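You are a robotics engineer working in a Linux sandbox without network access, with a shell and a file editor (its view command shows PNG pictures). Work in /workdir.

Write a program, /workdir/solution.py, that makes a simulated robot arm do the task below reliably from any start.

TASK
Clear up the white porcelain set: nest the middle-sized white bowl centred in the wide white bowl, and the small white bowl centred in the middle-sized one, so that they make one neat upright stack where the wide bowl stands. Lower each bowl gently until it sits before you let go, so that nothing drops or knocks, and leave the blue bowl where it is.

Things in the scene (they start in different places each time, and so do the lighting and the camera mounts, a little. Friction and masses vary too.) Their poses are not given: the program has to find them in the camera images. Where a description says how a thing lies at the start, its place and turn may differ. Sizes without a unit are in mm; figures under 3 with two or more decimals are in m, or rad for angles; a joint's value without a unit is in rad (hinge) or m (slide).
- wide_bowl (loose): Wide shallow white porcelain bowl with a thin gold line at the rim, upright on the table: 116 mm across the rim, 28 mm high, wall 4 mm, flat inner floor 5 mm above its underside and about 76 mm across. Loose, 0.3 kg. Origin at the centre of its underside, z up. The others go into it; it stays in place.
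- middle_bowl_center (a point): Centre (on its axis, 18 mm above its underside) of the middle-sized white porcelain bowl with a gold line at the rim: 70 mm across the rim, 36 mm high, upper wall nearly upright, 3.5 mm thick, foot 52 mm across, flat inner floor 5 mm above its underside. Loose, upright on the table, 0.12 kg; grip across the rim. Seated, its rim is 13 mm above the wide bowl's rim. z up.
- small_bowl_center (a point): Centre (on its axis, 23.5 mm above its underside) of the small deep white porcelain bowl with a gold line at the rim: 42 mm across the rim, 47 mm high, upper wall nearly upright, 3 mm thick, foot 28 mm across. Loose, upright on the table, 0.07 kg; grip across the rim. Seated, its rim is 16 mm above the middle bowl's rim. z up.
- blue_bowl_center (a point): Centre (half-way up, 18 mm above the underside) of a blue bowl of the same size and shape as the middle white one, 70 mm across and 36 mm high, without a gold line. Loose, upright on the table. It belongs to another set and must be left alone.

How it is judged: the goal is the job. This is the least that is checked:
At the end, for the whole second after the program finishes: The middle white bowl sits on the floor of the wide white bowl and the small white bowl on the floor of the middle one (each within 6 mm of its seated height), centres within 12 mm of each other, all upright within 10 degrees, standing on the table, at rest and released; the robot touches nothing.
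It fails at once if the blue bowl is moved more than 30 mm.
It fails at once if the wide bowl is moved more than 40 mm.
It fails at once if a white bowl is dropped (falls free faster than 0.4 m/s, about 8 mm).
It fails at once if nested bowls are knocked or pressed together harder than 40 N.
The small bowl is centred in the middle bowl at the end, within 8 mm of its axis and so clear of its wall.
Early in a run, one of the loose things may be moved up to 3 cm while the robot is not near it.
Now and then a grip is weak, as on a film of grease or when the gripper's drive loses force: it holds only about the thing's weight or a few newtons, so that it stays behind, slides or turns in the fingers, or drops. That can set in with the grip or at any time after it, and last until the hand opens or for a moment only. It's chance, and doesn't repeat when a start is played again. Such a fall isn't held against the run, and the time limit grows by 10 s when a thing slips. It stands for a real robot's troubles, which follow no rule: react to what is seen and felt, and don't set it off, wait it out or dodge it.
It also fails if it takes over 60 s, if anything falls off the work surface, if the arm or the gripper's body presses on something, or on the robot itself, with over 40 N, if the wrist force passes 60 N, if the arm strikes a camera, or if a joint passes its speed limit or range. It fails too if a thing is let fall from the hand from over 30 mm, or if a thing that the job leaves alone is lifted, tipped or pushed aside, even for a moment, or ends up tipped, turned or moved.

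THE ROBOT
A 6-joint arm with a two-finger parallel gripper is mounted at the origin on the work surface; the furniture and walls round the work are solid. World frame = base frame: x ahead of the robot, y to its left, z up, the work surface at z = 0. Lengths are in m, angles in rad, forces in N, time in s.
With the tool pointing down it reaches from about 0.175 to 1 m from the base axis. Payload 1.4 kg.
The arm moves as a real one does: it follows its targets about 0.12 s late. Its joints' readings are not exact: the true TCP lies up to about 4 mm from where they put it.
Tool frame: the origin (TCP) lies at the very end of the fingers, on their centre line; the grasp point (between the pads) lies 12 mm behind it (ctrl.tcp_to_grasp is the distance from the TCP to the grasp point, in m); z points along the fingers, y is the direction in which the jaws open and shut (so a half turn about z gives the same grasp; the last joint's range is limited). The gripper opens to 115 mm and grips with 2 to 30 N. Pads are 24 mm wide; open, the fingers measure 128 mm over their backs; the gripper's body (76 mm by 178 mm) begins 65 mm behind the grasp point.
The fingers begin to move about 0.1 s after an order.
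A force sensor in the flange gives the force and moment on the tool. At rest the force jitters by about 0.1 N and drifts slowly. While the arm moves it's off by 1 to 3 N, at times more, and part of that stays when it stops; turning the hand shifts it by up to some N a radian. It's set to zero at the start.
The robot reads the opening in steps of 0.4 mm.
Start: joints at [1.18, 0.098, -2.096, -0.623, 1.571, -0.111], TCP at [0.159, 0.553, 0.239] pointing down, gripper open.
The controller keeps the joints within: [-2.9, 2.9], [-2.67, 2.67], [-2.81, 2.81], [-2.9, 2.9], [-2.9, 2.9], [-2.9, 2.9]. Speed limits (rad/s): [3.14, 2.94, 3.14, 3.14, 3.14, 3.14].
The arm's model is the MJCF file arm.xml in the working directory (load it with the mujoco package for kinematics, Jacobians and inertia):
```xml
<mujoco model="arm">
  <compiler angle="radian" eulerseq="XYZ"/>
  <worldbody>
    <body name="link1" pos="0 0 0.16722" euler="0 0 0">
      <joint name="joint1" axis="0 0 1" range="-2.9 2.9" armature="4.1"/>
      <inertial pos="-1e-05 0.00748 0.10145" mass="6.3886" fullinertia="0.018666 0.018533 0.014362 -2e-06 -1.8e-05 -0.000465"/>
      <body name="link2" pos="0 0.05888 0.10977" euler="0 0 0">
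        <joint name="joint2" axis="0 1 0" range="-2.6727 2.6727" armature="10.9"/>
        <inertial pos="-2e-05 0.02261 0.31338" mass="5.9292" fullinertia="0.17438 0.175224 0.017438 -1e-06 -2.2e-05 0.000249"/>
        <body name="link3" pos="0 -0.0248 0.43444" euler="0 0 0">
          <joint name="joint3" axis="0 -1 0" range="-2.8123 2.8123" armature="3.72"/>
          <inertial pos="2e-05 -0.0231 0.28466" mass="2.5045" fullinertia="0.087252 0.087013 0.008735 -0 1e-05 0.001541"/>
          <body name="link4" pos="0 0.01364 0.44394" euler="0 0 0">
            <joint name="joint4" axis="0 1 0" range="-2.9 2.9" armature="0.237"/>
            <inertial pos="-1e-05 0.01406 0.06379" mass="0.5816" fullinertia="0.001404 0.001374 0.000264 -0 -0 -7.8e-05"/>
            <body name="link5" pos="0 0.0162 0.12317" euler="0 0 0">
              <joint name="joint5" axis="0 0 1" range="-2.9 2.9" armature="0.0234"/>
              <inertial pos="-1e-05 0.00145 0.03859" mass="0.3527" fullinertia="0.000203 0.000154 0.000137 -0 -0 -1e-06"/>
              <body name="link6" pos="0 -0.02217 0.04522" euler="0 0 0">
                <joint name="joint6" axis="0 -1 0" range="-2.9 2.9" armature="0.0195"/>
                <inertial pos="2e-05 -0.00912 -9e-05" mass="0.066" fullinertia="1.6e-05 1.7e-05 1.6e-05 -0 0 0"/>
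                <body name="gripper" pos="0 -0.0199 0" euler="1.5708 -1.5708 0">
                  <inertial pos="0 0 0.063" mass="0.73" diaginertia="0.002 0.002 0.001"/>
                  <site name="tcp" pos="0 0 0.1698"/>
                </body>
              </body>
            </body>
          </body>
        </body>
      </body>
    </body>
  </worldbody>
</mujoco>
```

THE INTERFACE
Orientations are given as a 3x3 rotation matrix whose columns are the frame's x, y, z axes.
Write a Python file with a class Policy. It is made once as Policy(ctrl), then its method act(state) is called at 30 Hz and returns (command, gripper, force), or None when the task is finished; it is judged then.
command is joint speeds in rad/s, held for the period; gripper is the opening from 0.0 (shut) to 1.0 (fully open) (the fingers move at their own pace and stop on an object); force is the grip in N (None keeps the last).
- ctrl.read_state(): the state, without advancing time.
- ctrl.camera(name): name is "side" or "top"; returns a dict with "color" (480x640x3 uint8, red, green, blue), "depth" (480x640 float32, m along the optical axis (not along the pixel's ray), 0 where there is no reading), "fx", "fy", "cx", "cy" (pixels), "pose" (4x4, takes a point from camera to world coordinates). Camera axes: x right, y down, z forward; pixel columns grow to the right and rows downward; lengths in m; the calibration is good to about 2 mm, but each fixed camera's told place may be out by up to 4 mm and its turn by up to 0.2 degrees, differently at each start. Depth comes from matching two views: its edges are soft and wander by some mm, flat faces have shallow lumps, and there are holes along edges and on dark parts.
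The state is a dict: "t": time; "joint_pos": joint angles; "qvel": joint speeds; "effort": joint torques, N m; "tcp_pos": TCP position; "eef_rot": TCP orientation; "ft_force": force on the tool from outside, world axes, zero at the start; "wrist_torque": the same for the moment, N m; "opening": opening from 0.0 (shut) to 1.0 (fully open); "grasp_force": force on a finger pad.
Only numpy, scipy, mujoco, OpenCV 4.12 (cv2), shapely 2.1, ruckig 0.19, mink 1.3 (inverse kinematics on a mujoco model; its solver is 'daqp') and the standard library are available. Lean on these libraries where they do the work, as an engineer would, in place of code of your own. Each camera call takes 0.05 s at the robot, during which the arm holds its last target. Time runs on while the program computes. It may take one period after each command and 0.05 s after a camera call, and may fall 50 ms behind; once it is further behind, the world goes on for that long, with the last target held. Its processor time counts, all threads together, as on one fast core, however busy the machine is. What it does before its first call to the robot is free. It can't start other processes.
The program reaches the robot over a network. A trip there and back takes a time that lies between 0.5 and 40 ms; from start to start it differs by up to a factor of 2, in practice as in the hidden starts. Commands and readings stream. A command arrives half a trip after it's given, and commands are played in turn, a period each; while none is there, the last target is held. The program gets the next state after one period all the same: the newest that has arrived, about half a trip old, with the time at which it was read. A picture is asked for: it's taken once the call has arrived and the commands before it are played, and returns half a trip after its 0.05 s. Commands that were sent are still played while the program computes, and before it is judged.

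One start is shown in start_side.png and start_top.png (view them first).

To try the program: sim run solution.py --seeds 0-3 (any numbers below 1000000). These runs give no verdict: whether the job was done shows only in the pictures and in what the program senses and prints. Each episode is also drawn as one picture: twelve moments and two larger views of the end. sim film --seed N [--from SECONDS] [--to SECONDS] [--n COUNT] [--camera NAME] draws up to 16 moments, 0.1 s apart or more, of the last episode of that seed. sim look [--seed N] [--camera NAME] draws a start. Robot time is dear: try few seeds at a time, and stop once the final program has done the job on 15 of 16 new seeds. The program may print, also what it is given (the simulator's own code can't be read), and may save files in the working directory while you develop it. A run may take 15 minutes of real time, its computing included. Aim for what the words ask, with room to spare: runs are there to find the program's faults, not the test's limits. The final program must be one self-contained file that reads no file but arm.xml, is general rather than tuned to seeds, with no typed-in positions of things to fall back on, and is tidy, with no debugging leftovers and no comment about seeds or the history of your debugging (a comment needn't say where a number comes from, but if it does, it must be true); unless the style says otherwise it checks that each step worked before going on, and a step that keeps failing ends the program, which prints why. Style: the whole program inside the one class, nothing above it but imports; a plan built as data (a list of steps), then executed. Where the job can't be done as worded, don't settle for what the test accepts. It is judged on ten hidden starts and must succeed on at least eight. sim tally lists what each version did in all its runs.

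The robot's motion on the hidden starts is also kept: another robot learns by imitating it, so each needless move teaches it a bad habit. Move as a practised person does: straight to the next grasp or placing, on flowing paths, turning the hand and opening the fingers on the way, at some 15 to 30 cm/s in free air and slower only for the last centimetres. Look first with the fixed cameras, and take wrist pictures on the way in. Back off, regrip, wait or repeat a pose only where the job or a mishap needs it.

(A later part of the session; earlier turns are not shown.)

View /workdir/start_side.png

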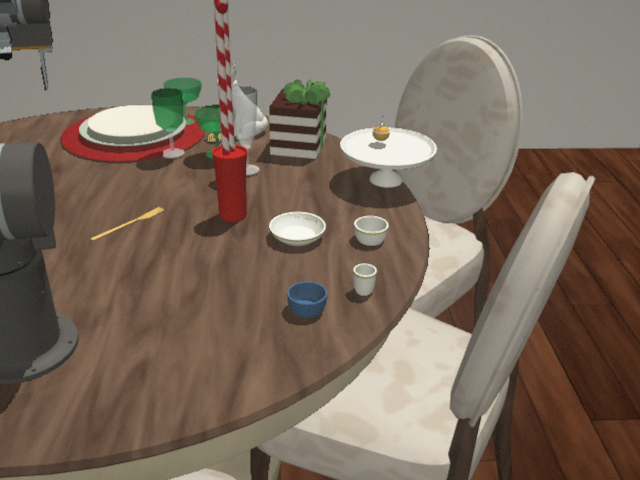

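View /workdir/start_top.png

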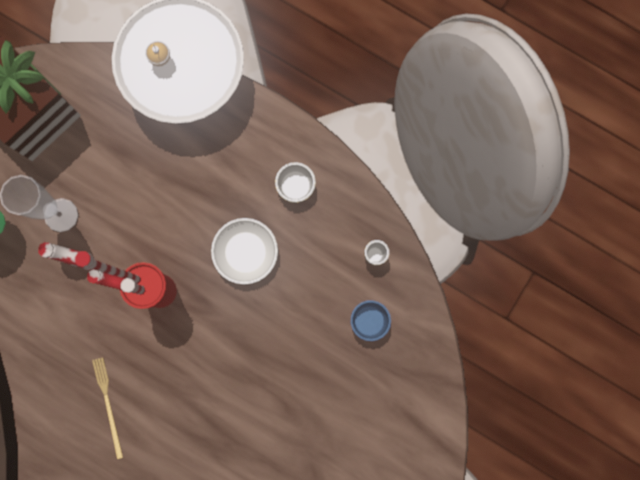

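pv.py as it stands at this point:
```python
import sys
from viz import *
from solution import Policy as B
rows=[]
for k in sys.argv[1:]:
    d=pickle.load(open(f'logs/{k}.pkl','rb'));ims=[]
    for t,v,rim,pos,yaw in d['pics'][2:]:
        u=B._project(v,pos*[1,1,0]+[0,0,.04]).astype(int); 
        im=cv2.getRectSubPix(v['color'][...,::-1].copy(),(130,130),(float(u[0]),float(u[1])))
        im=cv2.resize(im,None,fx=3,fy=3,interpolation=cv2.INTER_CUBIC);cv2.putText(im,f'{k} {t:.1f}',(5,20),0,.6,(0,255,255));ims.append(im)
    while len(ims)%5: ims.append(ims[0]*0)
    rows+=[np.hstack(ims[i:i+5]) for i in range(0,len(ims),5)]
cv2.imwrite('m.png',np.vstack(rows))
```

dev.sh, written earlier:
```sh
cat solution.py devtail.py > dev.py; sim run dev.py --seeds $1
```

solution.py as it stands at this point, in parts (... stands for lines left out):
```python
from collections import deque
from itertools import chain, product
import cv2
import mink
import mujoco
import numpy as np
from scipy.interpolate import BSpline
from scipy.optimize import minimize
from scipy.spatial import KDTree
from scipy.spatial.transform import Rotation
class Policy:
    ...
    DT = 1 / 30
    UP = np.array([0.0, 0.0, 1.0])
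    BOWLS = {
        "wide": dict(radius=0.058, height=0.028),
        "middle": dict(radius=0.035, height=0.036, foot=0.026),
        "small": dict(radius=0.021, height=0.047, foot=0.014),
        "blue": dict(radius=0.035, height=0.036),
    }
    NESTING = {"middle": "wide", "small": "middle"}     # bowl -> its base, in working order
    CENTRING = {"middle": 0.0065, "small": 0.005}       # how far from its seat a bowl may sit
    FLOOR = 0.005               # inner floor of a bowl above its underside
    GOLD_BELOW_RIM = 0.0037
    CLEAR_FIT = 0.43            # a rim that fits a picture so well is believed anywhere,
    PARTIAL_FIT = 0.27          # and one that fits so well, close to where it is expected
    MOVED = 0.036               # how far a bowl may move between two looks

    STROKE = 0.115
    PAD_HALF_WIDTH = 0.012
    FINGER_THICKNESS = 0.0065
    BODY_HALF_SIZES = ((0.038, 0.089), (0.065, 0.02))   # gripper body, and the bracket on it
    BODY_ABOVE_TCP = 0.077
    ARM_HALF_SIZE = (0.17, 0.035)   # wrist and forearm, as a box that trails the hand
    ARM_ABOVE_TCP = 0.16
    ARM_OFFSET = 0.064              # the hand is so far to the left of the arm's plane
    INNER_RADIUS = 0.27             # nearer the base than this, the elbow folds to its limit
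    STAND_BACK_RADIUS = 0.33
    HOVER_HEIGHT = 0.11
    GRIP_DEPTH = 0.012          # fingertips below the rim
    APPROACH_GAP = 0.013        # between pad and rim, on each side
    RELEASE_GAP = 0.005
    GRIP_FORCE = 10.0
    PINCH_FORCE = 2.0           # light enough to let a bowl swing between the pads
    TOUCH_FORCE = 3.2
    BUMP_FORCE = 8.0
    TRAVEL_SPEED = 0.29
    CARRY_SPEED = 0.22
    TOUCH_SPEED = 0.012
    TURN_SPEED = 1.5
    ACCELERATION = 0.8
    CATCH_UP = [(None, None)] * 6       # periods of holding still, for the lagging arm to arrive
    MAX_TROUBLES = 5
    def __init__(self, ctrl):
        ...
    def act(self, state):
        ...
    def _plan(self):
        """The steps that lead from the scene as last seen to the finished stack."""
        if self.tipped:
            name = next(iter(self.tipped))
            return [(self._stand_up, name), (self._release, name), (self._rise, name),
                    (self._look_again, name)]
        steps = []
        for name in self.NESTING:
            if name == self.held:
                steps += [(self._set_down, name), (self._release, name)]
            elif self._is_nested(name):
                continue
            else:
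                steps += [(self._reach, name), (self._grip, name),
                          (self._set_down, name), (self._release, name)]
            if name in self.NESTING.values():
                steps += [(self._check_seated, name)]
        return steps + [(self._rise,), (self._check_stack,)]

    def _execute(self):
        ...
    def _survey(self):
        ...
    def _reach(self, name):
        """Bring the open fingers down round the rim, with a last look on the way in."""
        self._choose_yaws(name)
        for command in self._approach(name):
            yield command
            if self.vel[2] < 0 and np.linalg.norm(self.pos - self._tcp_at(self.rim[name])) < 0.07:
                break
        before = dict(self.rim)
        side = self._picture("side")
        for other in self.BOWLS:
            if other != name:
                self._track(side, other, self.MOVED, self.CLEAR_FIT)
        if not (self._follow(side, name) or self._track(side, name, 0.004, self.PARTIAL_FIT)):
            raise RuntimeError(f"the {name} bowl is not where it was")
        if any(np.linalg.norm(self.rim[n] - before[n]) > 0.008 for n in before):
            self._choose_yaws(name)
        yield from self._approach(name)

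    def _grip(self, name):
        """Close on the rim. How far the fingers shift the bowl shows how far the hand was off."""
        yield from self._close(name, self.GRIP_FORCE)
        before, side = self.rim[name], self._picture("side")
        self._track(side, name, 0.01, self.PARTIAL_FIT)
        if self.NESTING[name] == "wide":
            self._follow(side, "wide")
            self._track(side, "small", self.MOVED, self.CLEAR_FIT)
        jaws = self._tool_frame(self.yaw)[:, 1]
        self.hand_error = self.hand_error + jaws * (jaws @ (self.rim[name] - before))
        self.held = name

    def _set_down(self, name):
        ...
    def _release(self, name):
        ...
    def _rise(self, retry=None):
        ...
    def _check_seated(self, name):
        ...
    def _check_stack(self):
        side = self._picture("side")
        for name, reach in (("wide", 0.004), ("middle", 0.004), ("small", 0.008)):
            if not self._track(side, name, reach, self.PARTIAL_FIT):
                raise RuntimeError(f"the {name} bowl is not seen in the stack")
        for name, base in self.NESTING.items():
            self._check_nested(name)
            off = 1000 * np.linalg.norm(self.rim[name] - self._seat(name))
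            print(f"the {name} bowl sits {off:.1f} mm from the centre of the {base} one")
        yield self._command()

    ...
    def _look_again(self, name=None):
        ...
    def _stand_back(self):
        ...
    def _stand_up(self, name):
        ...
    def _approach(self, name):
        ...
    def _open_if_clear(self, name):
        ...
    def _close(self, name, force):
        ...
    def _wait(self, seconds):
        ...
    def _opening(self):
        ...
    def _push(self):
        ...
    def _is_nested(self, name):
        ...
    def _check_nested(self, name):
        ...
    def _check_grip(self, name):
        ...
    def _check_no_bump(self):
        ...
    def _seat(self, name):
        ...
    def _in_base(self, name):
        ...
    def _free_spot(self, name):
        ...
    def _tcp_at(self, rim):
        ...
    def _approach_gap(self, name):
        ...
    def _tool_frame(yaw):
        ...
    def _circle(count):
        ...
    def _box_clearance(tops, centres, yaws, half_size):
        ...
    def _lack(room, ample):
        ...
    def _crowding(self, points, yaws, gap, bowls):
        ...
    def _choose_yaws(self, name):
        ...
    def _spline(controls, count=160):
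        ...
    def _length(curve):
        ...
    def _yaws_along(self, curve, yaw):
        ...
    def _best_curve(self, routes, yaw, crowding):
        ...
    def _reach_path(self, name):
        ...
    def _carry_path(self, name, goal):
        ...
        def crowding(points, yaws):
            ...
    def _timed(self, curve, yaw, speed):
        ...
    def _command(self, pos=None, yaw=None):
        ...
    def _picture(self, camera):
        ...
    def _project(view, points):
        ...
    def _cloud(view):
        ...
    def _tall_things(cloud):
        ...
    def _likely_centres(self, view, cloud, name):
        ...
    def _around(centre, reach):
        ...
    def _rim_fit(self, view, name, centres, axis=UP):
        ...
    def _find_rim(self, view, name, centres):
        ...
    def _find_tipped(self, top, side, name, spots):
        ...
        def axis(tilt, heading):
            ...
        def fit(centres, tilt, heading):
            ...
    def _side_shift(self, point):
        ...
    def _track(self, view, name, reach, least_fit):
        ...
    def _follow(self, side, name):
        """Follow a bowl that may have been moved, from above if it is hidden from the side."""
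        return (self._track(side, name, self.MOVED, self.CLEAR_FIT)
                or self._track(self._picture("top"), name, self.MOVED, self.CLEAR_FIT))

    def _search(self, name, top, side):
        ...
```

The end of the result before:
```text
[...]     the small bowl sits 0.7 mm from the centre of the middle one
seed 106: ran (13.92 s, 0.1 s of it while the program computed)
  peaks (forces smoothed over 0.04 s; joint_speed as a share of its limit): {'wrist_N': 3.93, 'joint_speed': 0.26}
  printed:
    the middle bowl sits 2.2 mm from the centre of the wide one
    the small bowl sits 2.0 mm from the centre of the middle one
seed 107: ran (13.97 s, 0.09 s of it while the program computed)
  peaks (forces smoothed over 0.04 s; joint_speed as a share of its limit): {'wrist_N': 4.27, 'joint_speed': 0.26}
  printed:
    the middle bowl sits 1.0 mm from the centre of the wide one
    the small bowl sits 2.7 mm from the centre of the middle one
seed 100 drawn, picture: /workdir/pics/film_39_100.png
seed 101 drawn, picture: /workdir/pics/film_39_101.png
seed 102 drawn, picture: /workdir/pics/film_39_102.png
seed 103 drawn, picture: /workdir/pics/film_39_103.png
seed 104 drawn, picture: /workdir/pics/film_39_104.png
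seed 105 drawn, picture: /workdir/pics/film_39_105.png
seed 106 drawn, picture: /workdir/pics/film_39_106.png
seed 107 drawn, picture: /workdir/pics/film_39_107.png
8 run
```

```bash
cd /workdir; cp pics/film_39_104.png f104.png; sh dev.sh 104 | tee o.txt; k=$(grep -oP 'log \K\d+' o.txt); python pv.py $k
```

View /workdir/m.png

View /workdir/f104.png

```text
seed 104: ran (20.05 s)
  peaks (forces smoothed over 0.04 s; joint_speed as a share of its limit): {'wrist_N': 4.84, 'joint_speed': 0.29}
  printed:
    0.00 _survey
    0.15 _reach middle
    2.82   track side small 0.036 True [ -7.4 -20.4] 0.85
    3.91 _set_down middle
    5.92   touch dz 1.6 F [-1.   0.3  6. ]
    6.22 _reach small
    7.55   track side middle 0.036 True [ 7.6 -6.6] 0.44
    8.68 _set_down small
    11.22   touch dz 1.6 F [-1.3  0.1  5.1]
    11.42 _rise
    12.02   track side middle 0.004 True [-3.8  4.4] 0.37
    the middle bowl sits 4.7 mm from the centre of the wide one
    check_stack: the small bowl is not centred in the middle one
    12.02 _rise
    12.02 _look_again
    12.28   track side middle 0.02 False [0. 0.] 0.42
    12.28 _stand_back
    14.17   search wide [0. 0. 0.] {}
    14.17   search middle [ 1.6 -1.6 13. ] {}
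    14.17   search small [  7.2 -10.   29. ] {}
    14.17   search blue [  -9.3 -160.9    8. ] {}
    14.17 _reach small
    16.68 _set_down small
    17.85   touch dz 0.6 F [-1.7  0.2  5.3]
    18.05 _rise
    the middle bowl sits 2.0 mm from the centre of the wide one
    the small bowl sits 1.6 mm from the centre of the middle one
    18.74 end hand_err [-1.5  2.5 -0. ] mid-wide [ 1.2 -1.6 13. ] small-mid [ 1.6 -0.2 16. ]
    log 8228
seed 104 drawn, picture: /workdir/pics/film_40_104.png
1 run
```

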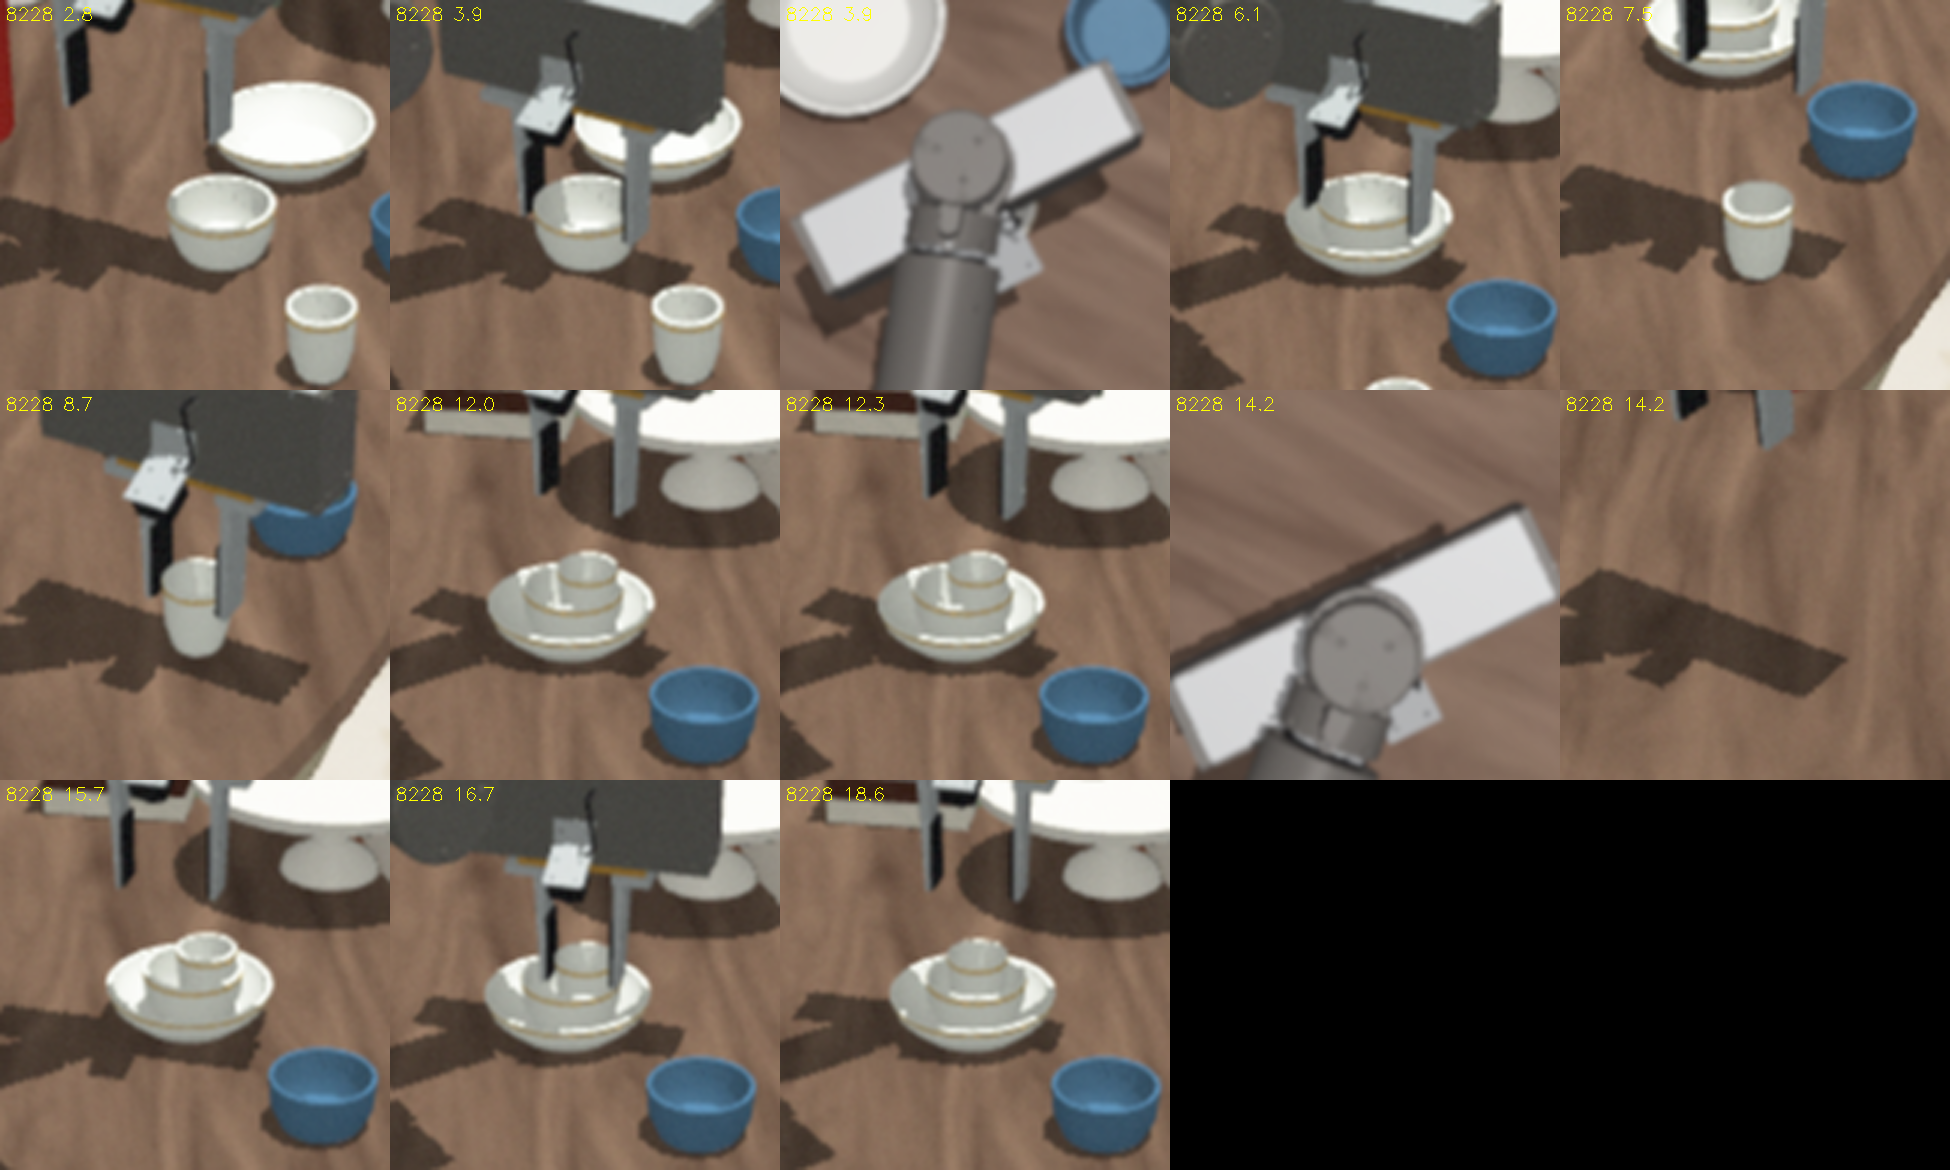

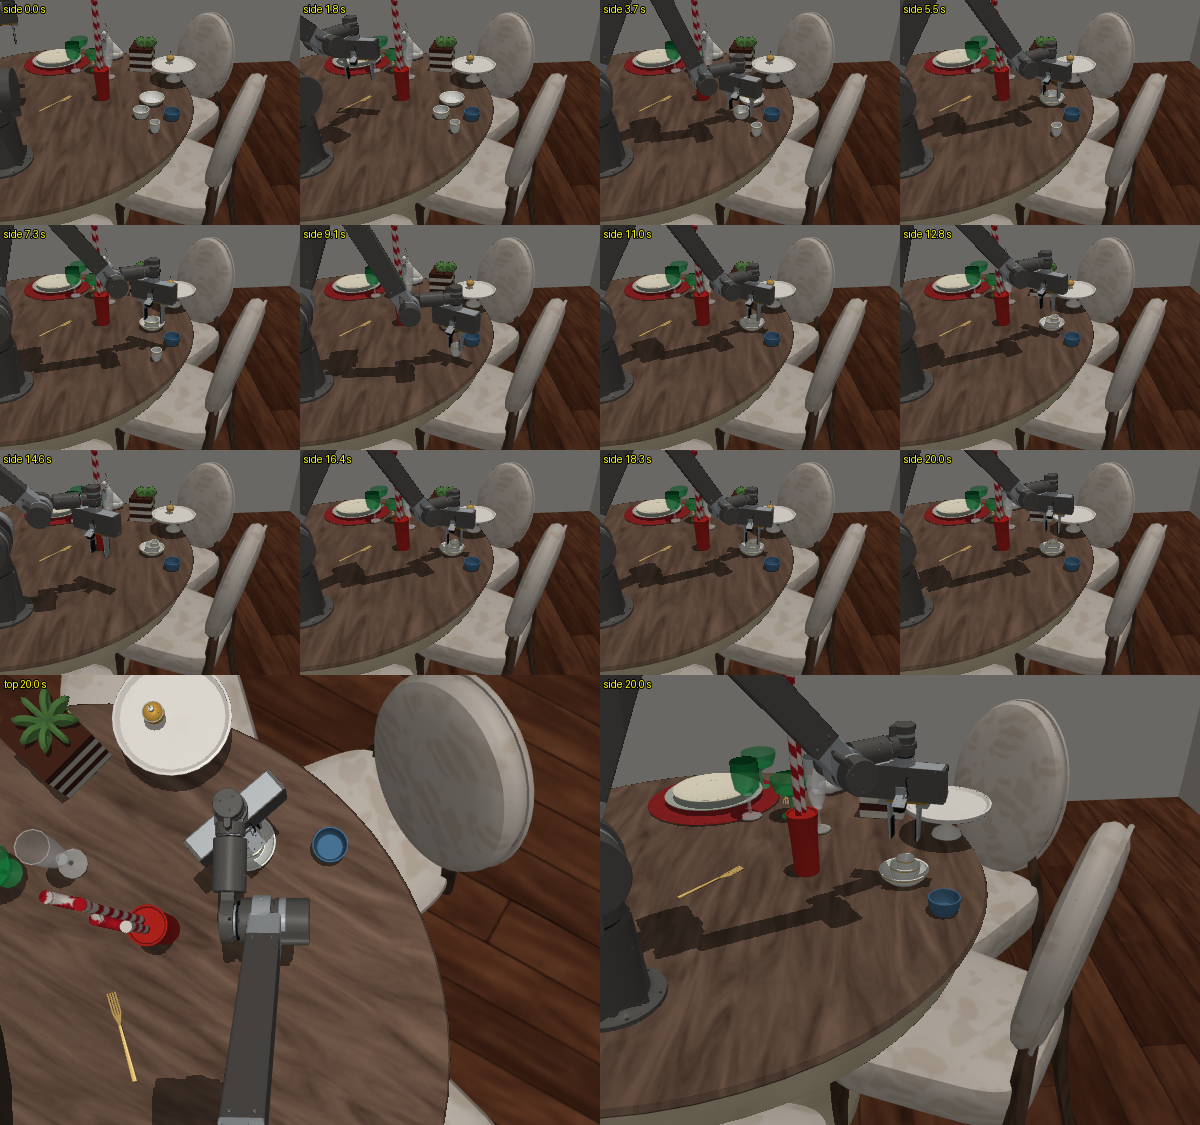

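```bash
cd /workdir; python - <<'E'
s=open('solution.py').read()
def rep(a,b):
    global s
    assert s.count(a)==1,a
    s=s.replace(a,b)
rep('''    CLEAR_FIT = 0.43            # a rim that fits a picture so well is believed anywhere,
    PARTIAL_FIT = 0.27          # and one that fits so well, close to where it is expected
''','''    SURE_FIT = 0.56             # how well a rim must fit a picture: if the hand may be before it,
    CLEAR_FIT = 0.43            # if it should be in open view,
    PARTIAL_FIT = 0.27          # and if it is only sought close to where it must be
''')
rep("self._track(side, other, self.MOVED, self.CLEAR_FIT)","self._track(side, other, self.MOVED, self.SURE_FIT)")
rep('self._track(side, "small", self.MOVED, self.CLEAR_FIT)','self._track(side, "small", self.MOVED, self.SURE_FIT)')
rep("return (self._track(side, name, self.MOVED, self.CLEAR_FIT)\n                or self._track(self._picture(\"top\"), name, self.MOVED, self.CLEAR_FIT))",
"return (self._track(side, name, self.MOVED, self.SURE_FIT)\n                or self._track(self._picture(\"top\"), name, self.MOVED, self.SURE_FIT)\n                or self._track(side, name, self.MOVED, self.CLEAR_FIT))")
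rep('''        for name, base in self.NESTING.items():
            self._check_nested(name)
''','''        for name in self.NESTING:
            self._check_nested(name)
        for name, base in self.NESTING.items():
''')
open('solution.py','w').write(s)
E
sim run solution.py --seeds 104 | grep -v drawn; sim run solution.py --seeds 200-207
```

```text
seed 104: ran (13.45 s)
  peaks (forces smoothed over 0.04 s; joint_speed as a share of its limit): {'wrist_N': 5.11, 'joint_speed': 0.26}
  printed:
    the middle bowl sits 0.8 mm from the centre of the wide one
    the small bowl sits 2.7 mm from the centre of the middle one
1 run
seed 200: ran (13.51 s)
  peaks (forces smoothed over 0.04 s; joint_speed as a share of its limit): {'wrist_N': 4.93, 'joint_speed': 0.33}
  printed:
    the middle bowl sits 1.2 mm from the centre of the wide one
    the small bowl sits 1.6 mm from the centre of the middle one
seed 201: ran (13.73 s)
  peaks (forces smoothed over 0.04 s; joint_speed as a share of its limit): {'wrist_N': 8.35, 'joint_speed': 0.28}
  printed:
    the middle bowl sits 2.3 mm from the centre of the wide one
    the small bowl sits 0.8 mm from the centre of the middle one
seed 202: ran (13.74 s)
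  peaks (forces smoothed over 0.04 s; joint_speed as a share of its limit): {'wrist_N': 7.55, 'joint_speed': 0.41}
  printed:
    the middle bowl sits 0.4 mm from the centre of the wide one
    the small bowl sits 2.2 mm from the centre of the middle one
seed 203: ran (13.29 s)
  peaks (forces smoothed over 0.04 s; joint_speed as a share of its limit): {'wrist_N': 6.97, 'joint_speed': 0.32}
  printed:
    the middle bowl sits 1.8 mm from the centre of the wide one
    the small bowl sits 0.8 mm from the centre of the middle one
seed 204: ran (14.01 s)
  peaks (forces smoothed over 0.04 s; joint_speed as a share of its limit): {'wrist_N': 7.4, 'joint_speed': 0.27}
  printed:
    the middle bowl sits 1.9 mm from the centre of the wide one
    the small bowl sits 1.4 mm from the centre of the middle one
seed 205: ran (14.21 s)
  peaks (forces smoothed over 0.04 s; joint_speed as a share of its limit): {'wrist_N': 8.17, 'joint_speed': 0.28}
  printed:
    the middle bowl sits 0.6 mm from the centre of the wide one
    the small bowl sits 1.6 mm from the centre of the middle one
seed 206: ran (14.02 s)
  peaks (forces smoothed over 0.04 s; joint_speed as a share of its limit): {'wrist_N': 8.62, 'joint_speed': 0.3}
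  printed:
    the middle bowl sits 0.3 mm from the centre of the wide one
    the small bowl sits 1.0 mm from the centre of the middle one
seed 207: ran (14.04 s)
  peaks (forces smoothed over 0.04 s; joint_speed as a share of its limit): {'wrist_N': 5.59, 'joint_speed': 0.38}
  printed:
    the middle bowl sits 0.6 mm from the centre of the wide one
    the small bowl sits 2.2 mm from the centre of the middle one
seed 200 drawn, picture: /workdir/pics/film_49_200.png
seed 201 drawn, picture: /workdir/pics/film_49_201.png
seed 202 drawn, picture: /workdir/pics/film_49_202.png
seed 203 drawn, picture: /workdir/pics/film_49_203.png
seed 204 drawn, picture: /workdir/pics/film_49_204.png
seed 205 drawn, picture: /workdir/pics/film_49_205.png
seed 206 drawn, picture: /workdir/pics/film_49_206.png
seed 207 drawn, picture: /workdir/pics/film_49_207.png
8 run
```

```bash
cd /workdir; sim run solution.py --seeds 208-215 | grep -v drawn; python - <<'E'
import cv2,glob,numpy as np
ims=[]
for s in range(200,216):
    i=cv2.imread(sorted(glob.glob(f'pics/film_*_{s}.png'))[-1])
    a=cv2.resize(i[60:150,60:210],(240,144),interpolation=2)
    b=cv2.resize(i[675+120:675+300,720:1020],(480,288),interpolation=2)
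    top=np.hstack([a,cv2.resize(i[450+60:450+150,960:1110],(240,144),interpolation=2)])
    im=np.vstack([top,b]);cv2.putText(im,str(s),(5,170),0,.7,(0,255,255),2);ims.append(im)
cv2.imwrite('m.png',np.vstack([np.hstack(ims[i:i+4]) for i in range(0,16,4)]))
E
```

View /workdir/m.png

```text
seed 208: ran (14.31 s)
  peaks (forces smoothed over 0.04 s; joint_speed as a share of its limit): {'wrist_N': 4.56, 'joint_speed': 0.27}
  printed:
    the middle bowl sits 0.7 mm from the centre of the wide one
    the small bowl sits 2.2 mm from the centre of the middle one
seed 209: ran (14.03 s)
  peaks (forces smoothed over 0.04 s; joint_speed as a share of its limit): {'wrist_N': 5.45, 'joint_speed': 0.25}
  printed:
    the middle bowl sits 1.3 mm from the centre of the wide one
    the small bowl sits 0.3 mm from the centre of the middle one
seed 210: ran (14.56 s)
  peaks (forces smoothed over 0.04 s; joint_speed as a share of its limit): {'wrist_N': 5.93, 'joint_speed': 0.35}
  printed:
    the middle bowl sits 1.0 mm from the centre of the wide one
    the small bowl sits 2.9 mm from the centre of the middle one
seed 211: ran (14.07 s)
  peaks (forces smoothed over 0.04 s; joint_speed as a share of its limit): {'wrist_N': 9.35, 'joint_speed': 0.28}
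  printed:
    the middle bowl sits 1.2 mm from the centre of the wide one
    the small bowl sits 2.0 mm from the centre of the middle one
seed 212: ran (14.0 s)
  peaks (forces smoothed over 0.04 s; joint_speed as a share of its limit): {'wrist_N': 4.85, 'joint_speed': 0.27}
  printed:
    the middle bowl sits 1.2 mm from the centre of the wide one
    the small bowl sits 2.6 mm from the centre of the middle one
seed 213: ran (13.36 s)
  peaks (forces smoothed over 0.04 s; joint_speed as a share of its limit): {'wrist_N': 6.97, 'joint_speed': 0.47}
  printed:
    the middle bowl sits 1.0 mm from the centre of the wide one
    the small bowl sits 0.6 mm from the centre of the middle one
seed 214: ran (14.01 s)
  peaks (forces smoothed over 0.04 s; joint_speed as a share of its limit): {'wrist_N': 9.83, 'joint_speed': 0.28}
  printed:
    the middle bowl sits 1.6 mm from the centre of the wide one
    the small bowl sits 1.6 mm from the centre of the middle one
seed 215: ran (14.57 s, 0.06 s of it while the program computed)
  peaks (forces smoothed over 0.04 s; joint_speed as a share of its limit): {'wrist_N': 5.99, 'joint_speed': 0.25}
  printed:
    the middle bowl sits 1.9 mm from the centre of the wide one
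    the small bowl sits 0.6 mm from the centre of the middle one
8 run
```

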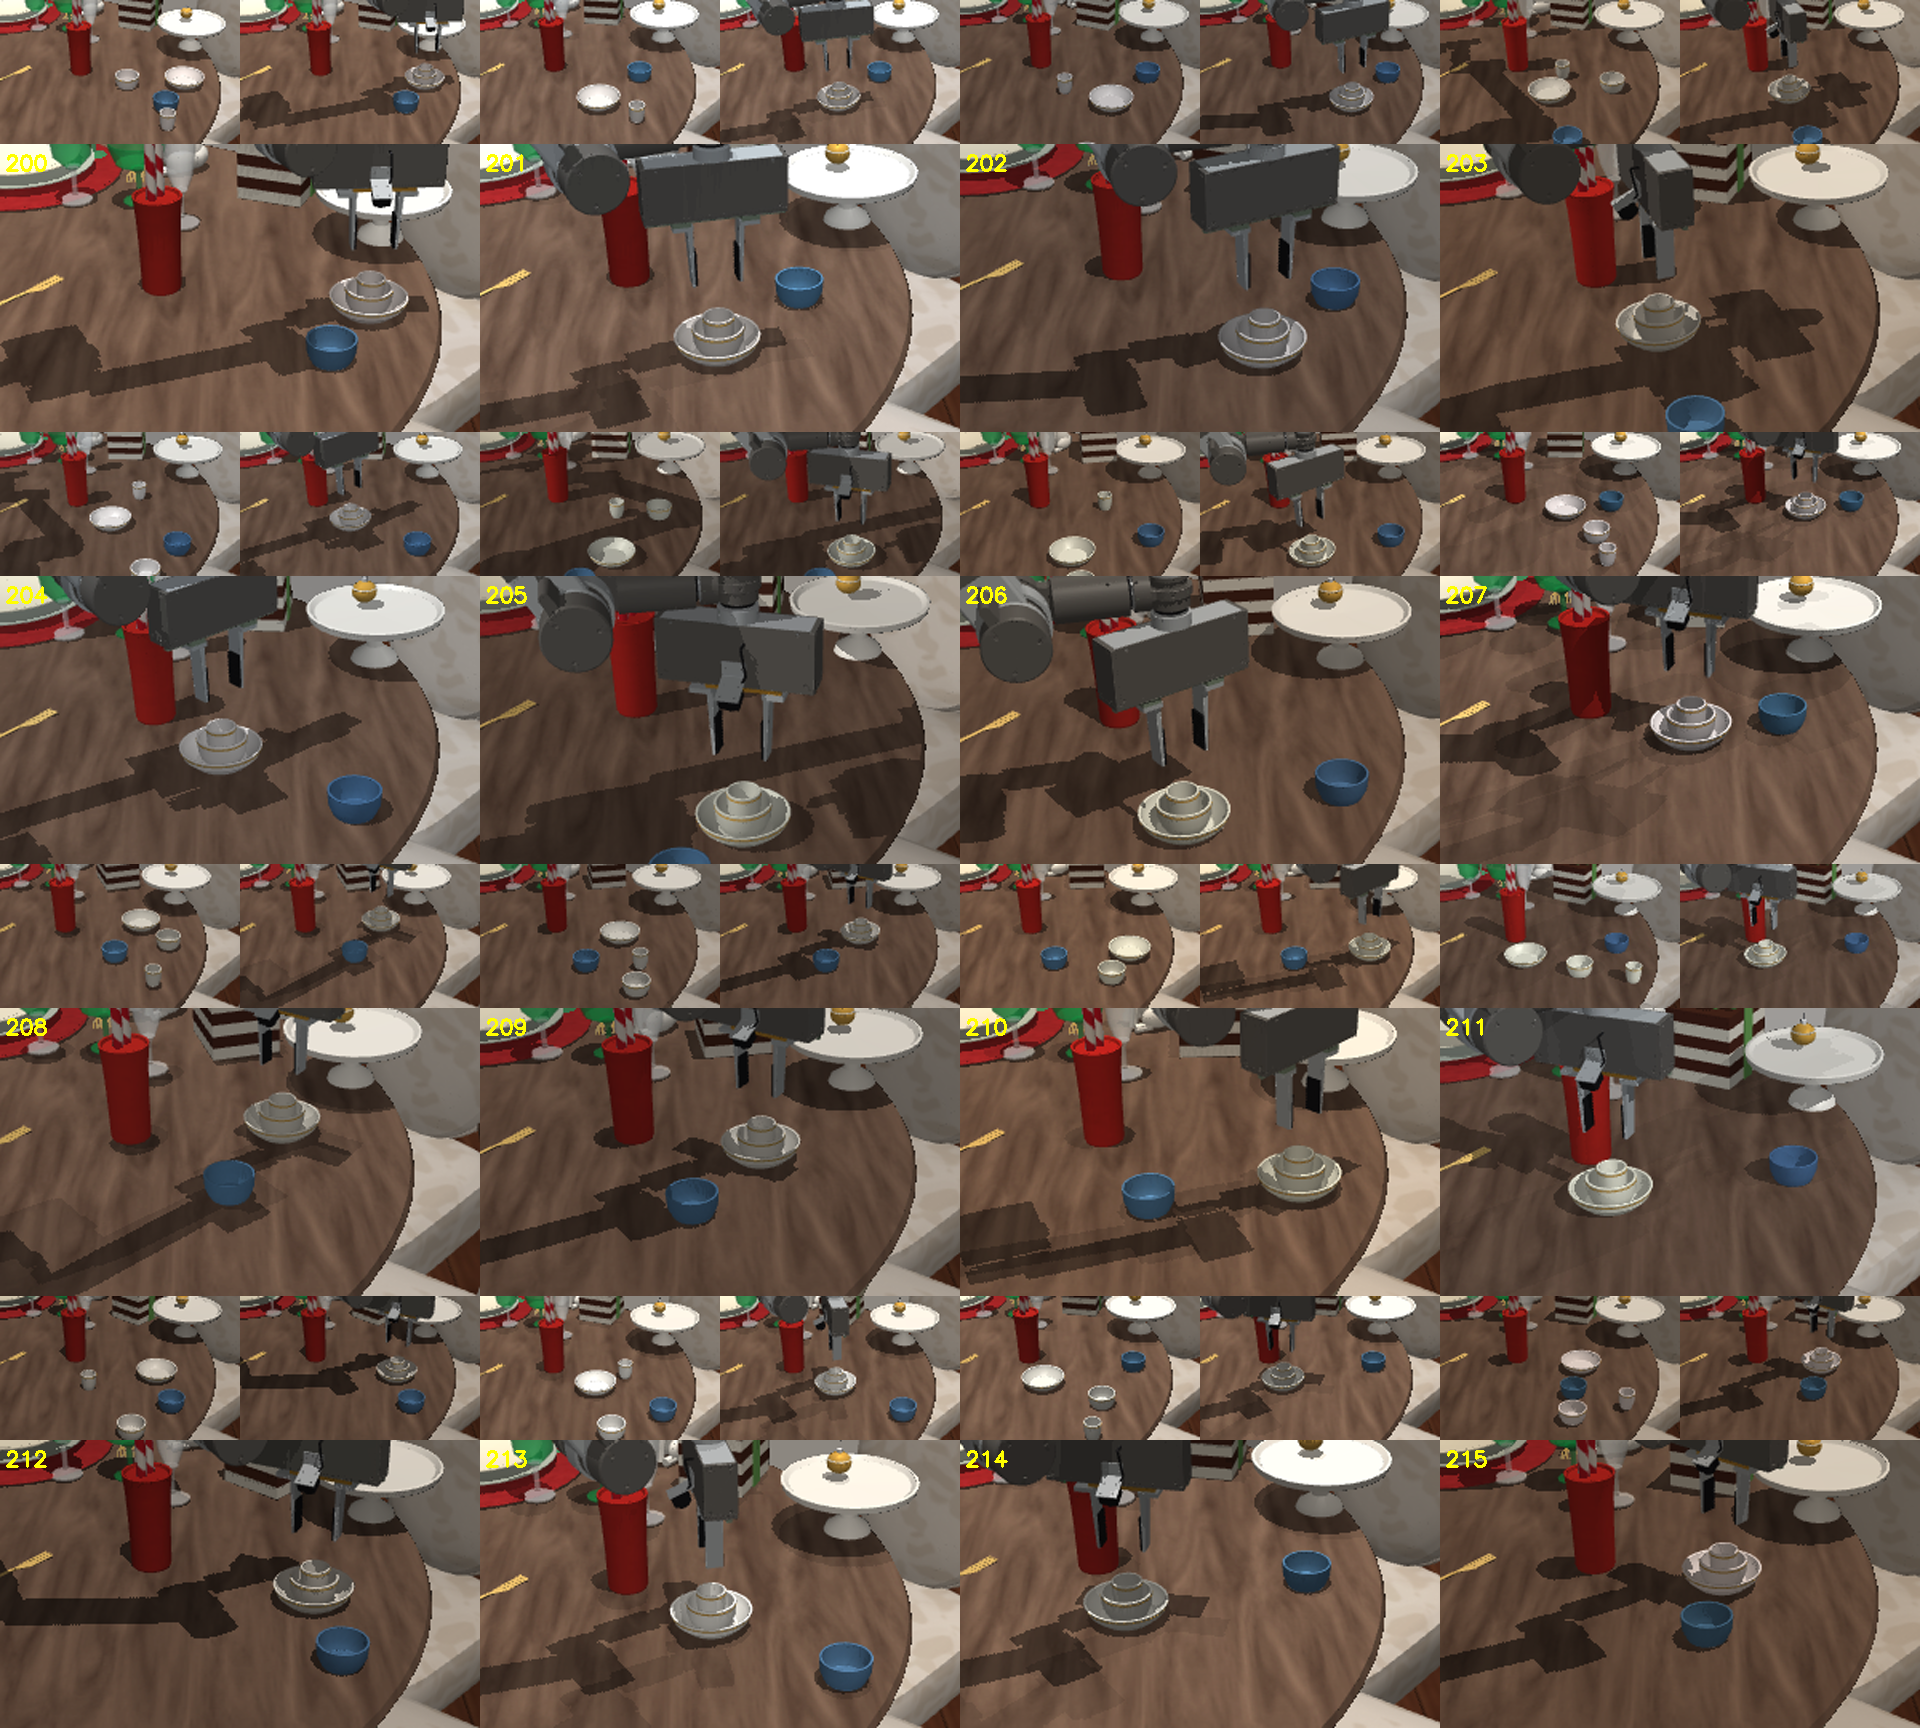

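```bash
cd /workdir; cat > off8.py <<'E'
exec(open('off5.py').read().split('R={}')[0])
for f,n in (('drops/small_0.08_24_1.pkl','small'),('drops/small_0.055_25_1.pkl','small')):
    d=pickle.load(open(f,'rb'));V=[x[1] for x in d['pics']];p=Policy(C(d['log'][0][0],V[:2]+V[-2:]));next(p._survey())
    st,p.pos,p.yaw=d['log'][-1][:3];p.arm.update(st['joint_pos']);t,s=p._picture('top'),p._picture('side')
    for b in p.BOWLS:p._search(b,t,s)
    ax=p.tipped[n];p.state=dict(st,opening=.042/.115,grasp_force=2.);p.forces.extend([np.zeros(3)]*11);k=0
    try:
        for c in p._stand_up(n): k+=1
    except RuntimeError as e: print('expected, as no touch is faked:',e)
    print(k,'jaws.axis',round(p._tool_frame(p.yaw)[:,1]@ax,3),'q6',round(p.arm.q[5],2))
E
python off8.py; sim tally | tail -25; mkdir -p dev && mv off*.py v[123].py viz.py mc.py pv.py tr.py dv.py probe.py dev.py devtail.py droptail.py *.sh o.txt m.png m2.png f104.png data logs drops dev/; rm -rf __pycache__; ls
```

```text
expected, as no touch is faked: the small bowl did not swing upright
159 jaws.axis 0.0 q6 1.76
expected, as no touch is faked: the small bowl did not swing upright
156 jaws.axis 0.0 q6 -0.38
versions 1-11: 22 runs
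version 12, drop_small_24.py: 1 runs, on seeds 24; peak wrist force 6 N, highest fall 19 mm, largest shift of a thing to be left alone 0 mm
version 13, drop_small_25.py: 1 runs, on seeds 25; peak wrist force 5 N, highest fall 12 mm, largest shift of a thing to be left alone 0 mm
version 14, drop_small_24.py: 1 runs, on seeds 24; peak wrist force 6 N, highest fall 17 mm, largest shift of a thing to be left alone 0 mm
version 15, drop_small_27.py: 1 runs, on seeds 27; peak wrist force 7 N, highest fall 39 mm, largest shift of a thing to be left alone 0 mm
version 16, drop_middle_28.py: 1 runs, on seeds 28; peak wrist force 3 N, highest fall 15 mm, largest shift of a thing to be left alone 1 mm
version 17, drop_small_29.py: 1 runs, on seeds 29; peak wrist force 7 N, highest fall 23 mm, largest shift of a thing to be left alone 0 mm
version 18, drop_middle_28.py: 1 runs, on seeds 28; peak wrist force 9 N, highest fall 15 mm, largest shift of a thing to be left alone 0 mm
version 19, drop_middle_30.py: 1 runs, on seeds 30; peak wrist force 6 N, highest fall 10 mm, largest shift of a thing to be left alone 1 mm
version 20, drop_middle_31.py: 1 runs, on seeds 31; peak wrist force 24 N, highest fall 13 mm, largest shift of a thing to be left alone 1 mm
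version 21, solution.py: 8 runs, on seeds 100-107; peak wrist force 9 N, highest fall 0 mm, largest shift of a thing to be left alone 0 mm
version 22, dev.py: 1 runs, on seeds 104; peak wrist force 5 N, highest fall 0 mm, largest shift of a thing to be left alone 0 mm
version 23, solution.py as it stands: 17 runs, on seeds 104,200-215; peak wrist force 10 N, highest fall 0 mm, largest shift of a thing to be left alone 0 mm
arm.xml
dev
pics
solution.py
start_side.png
start_top.png
```

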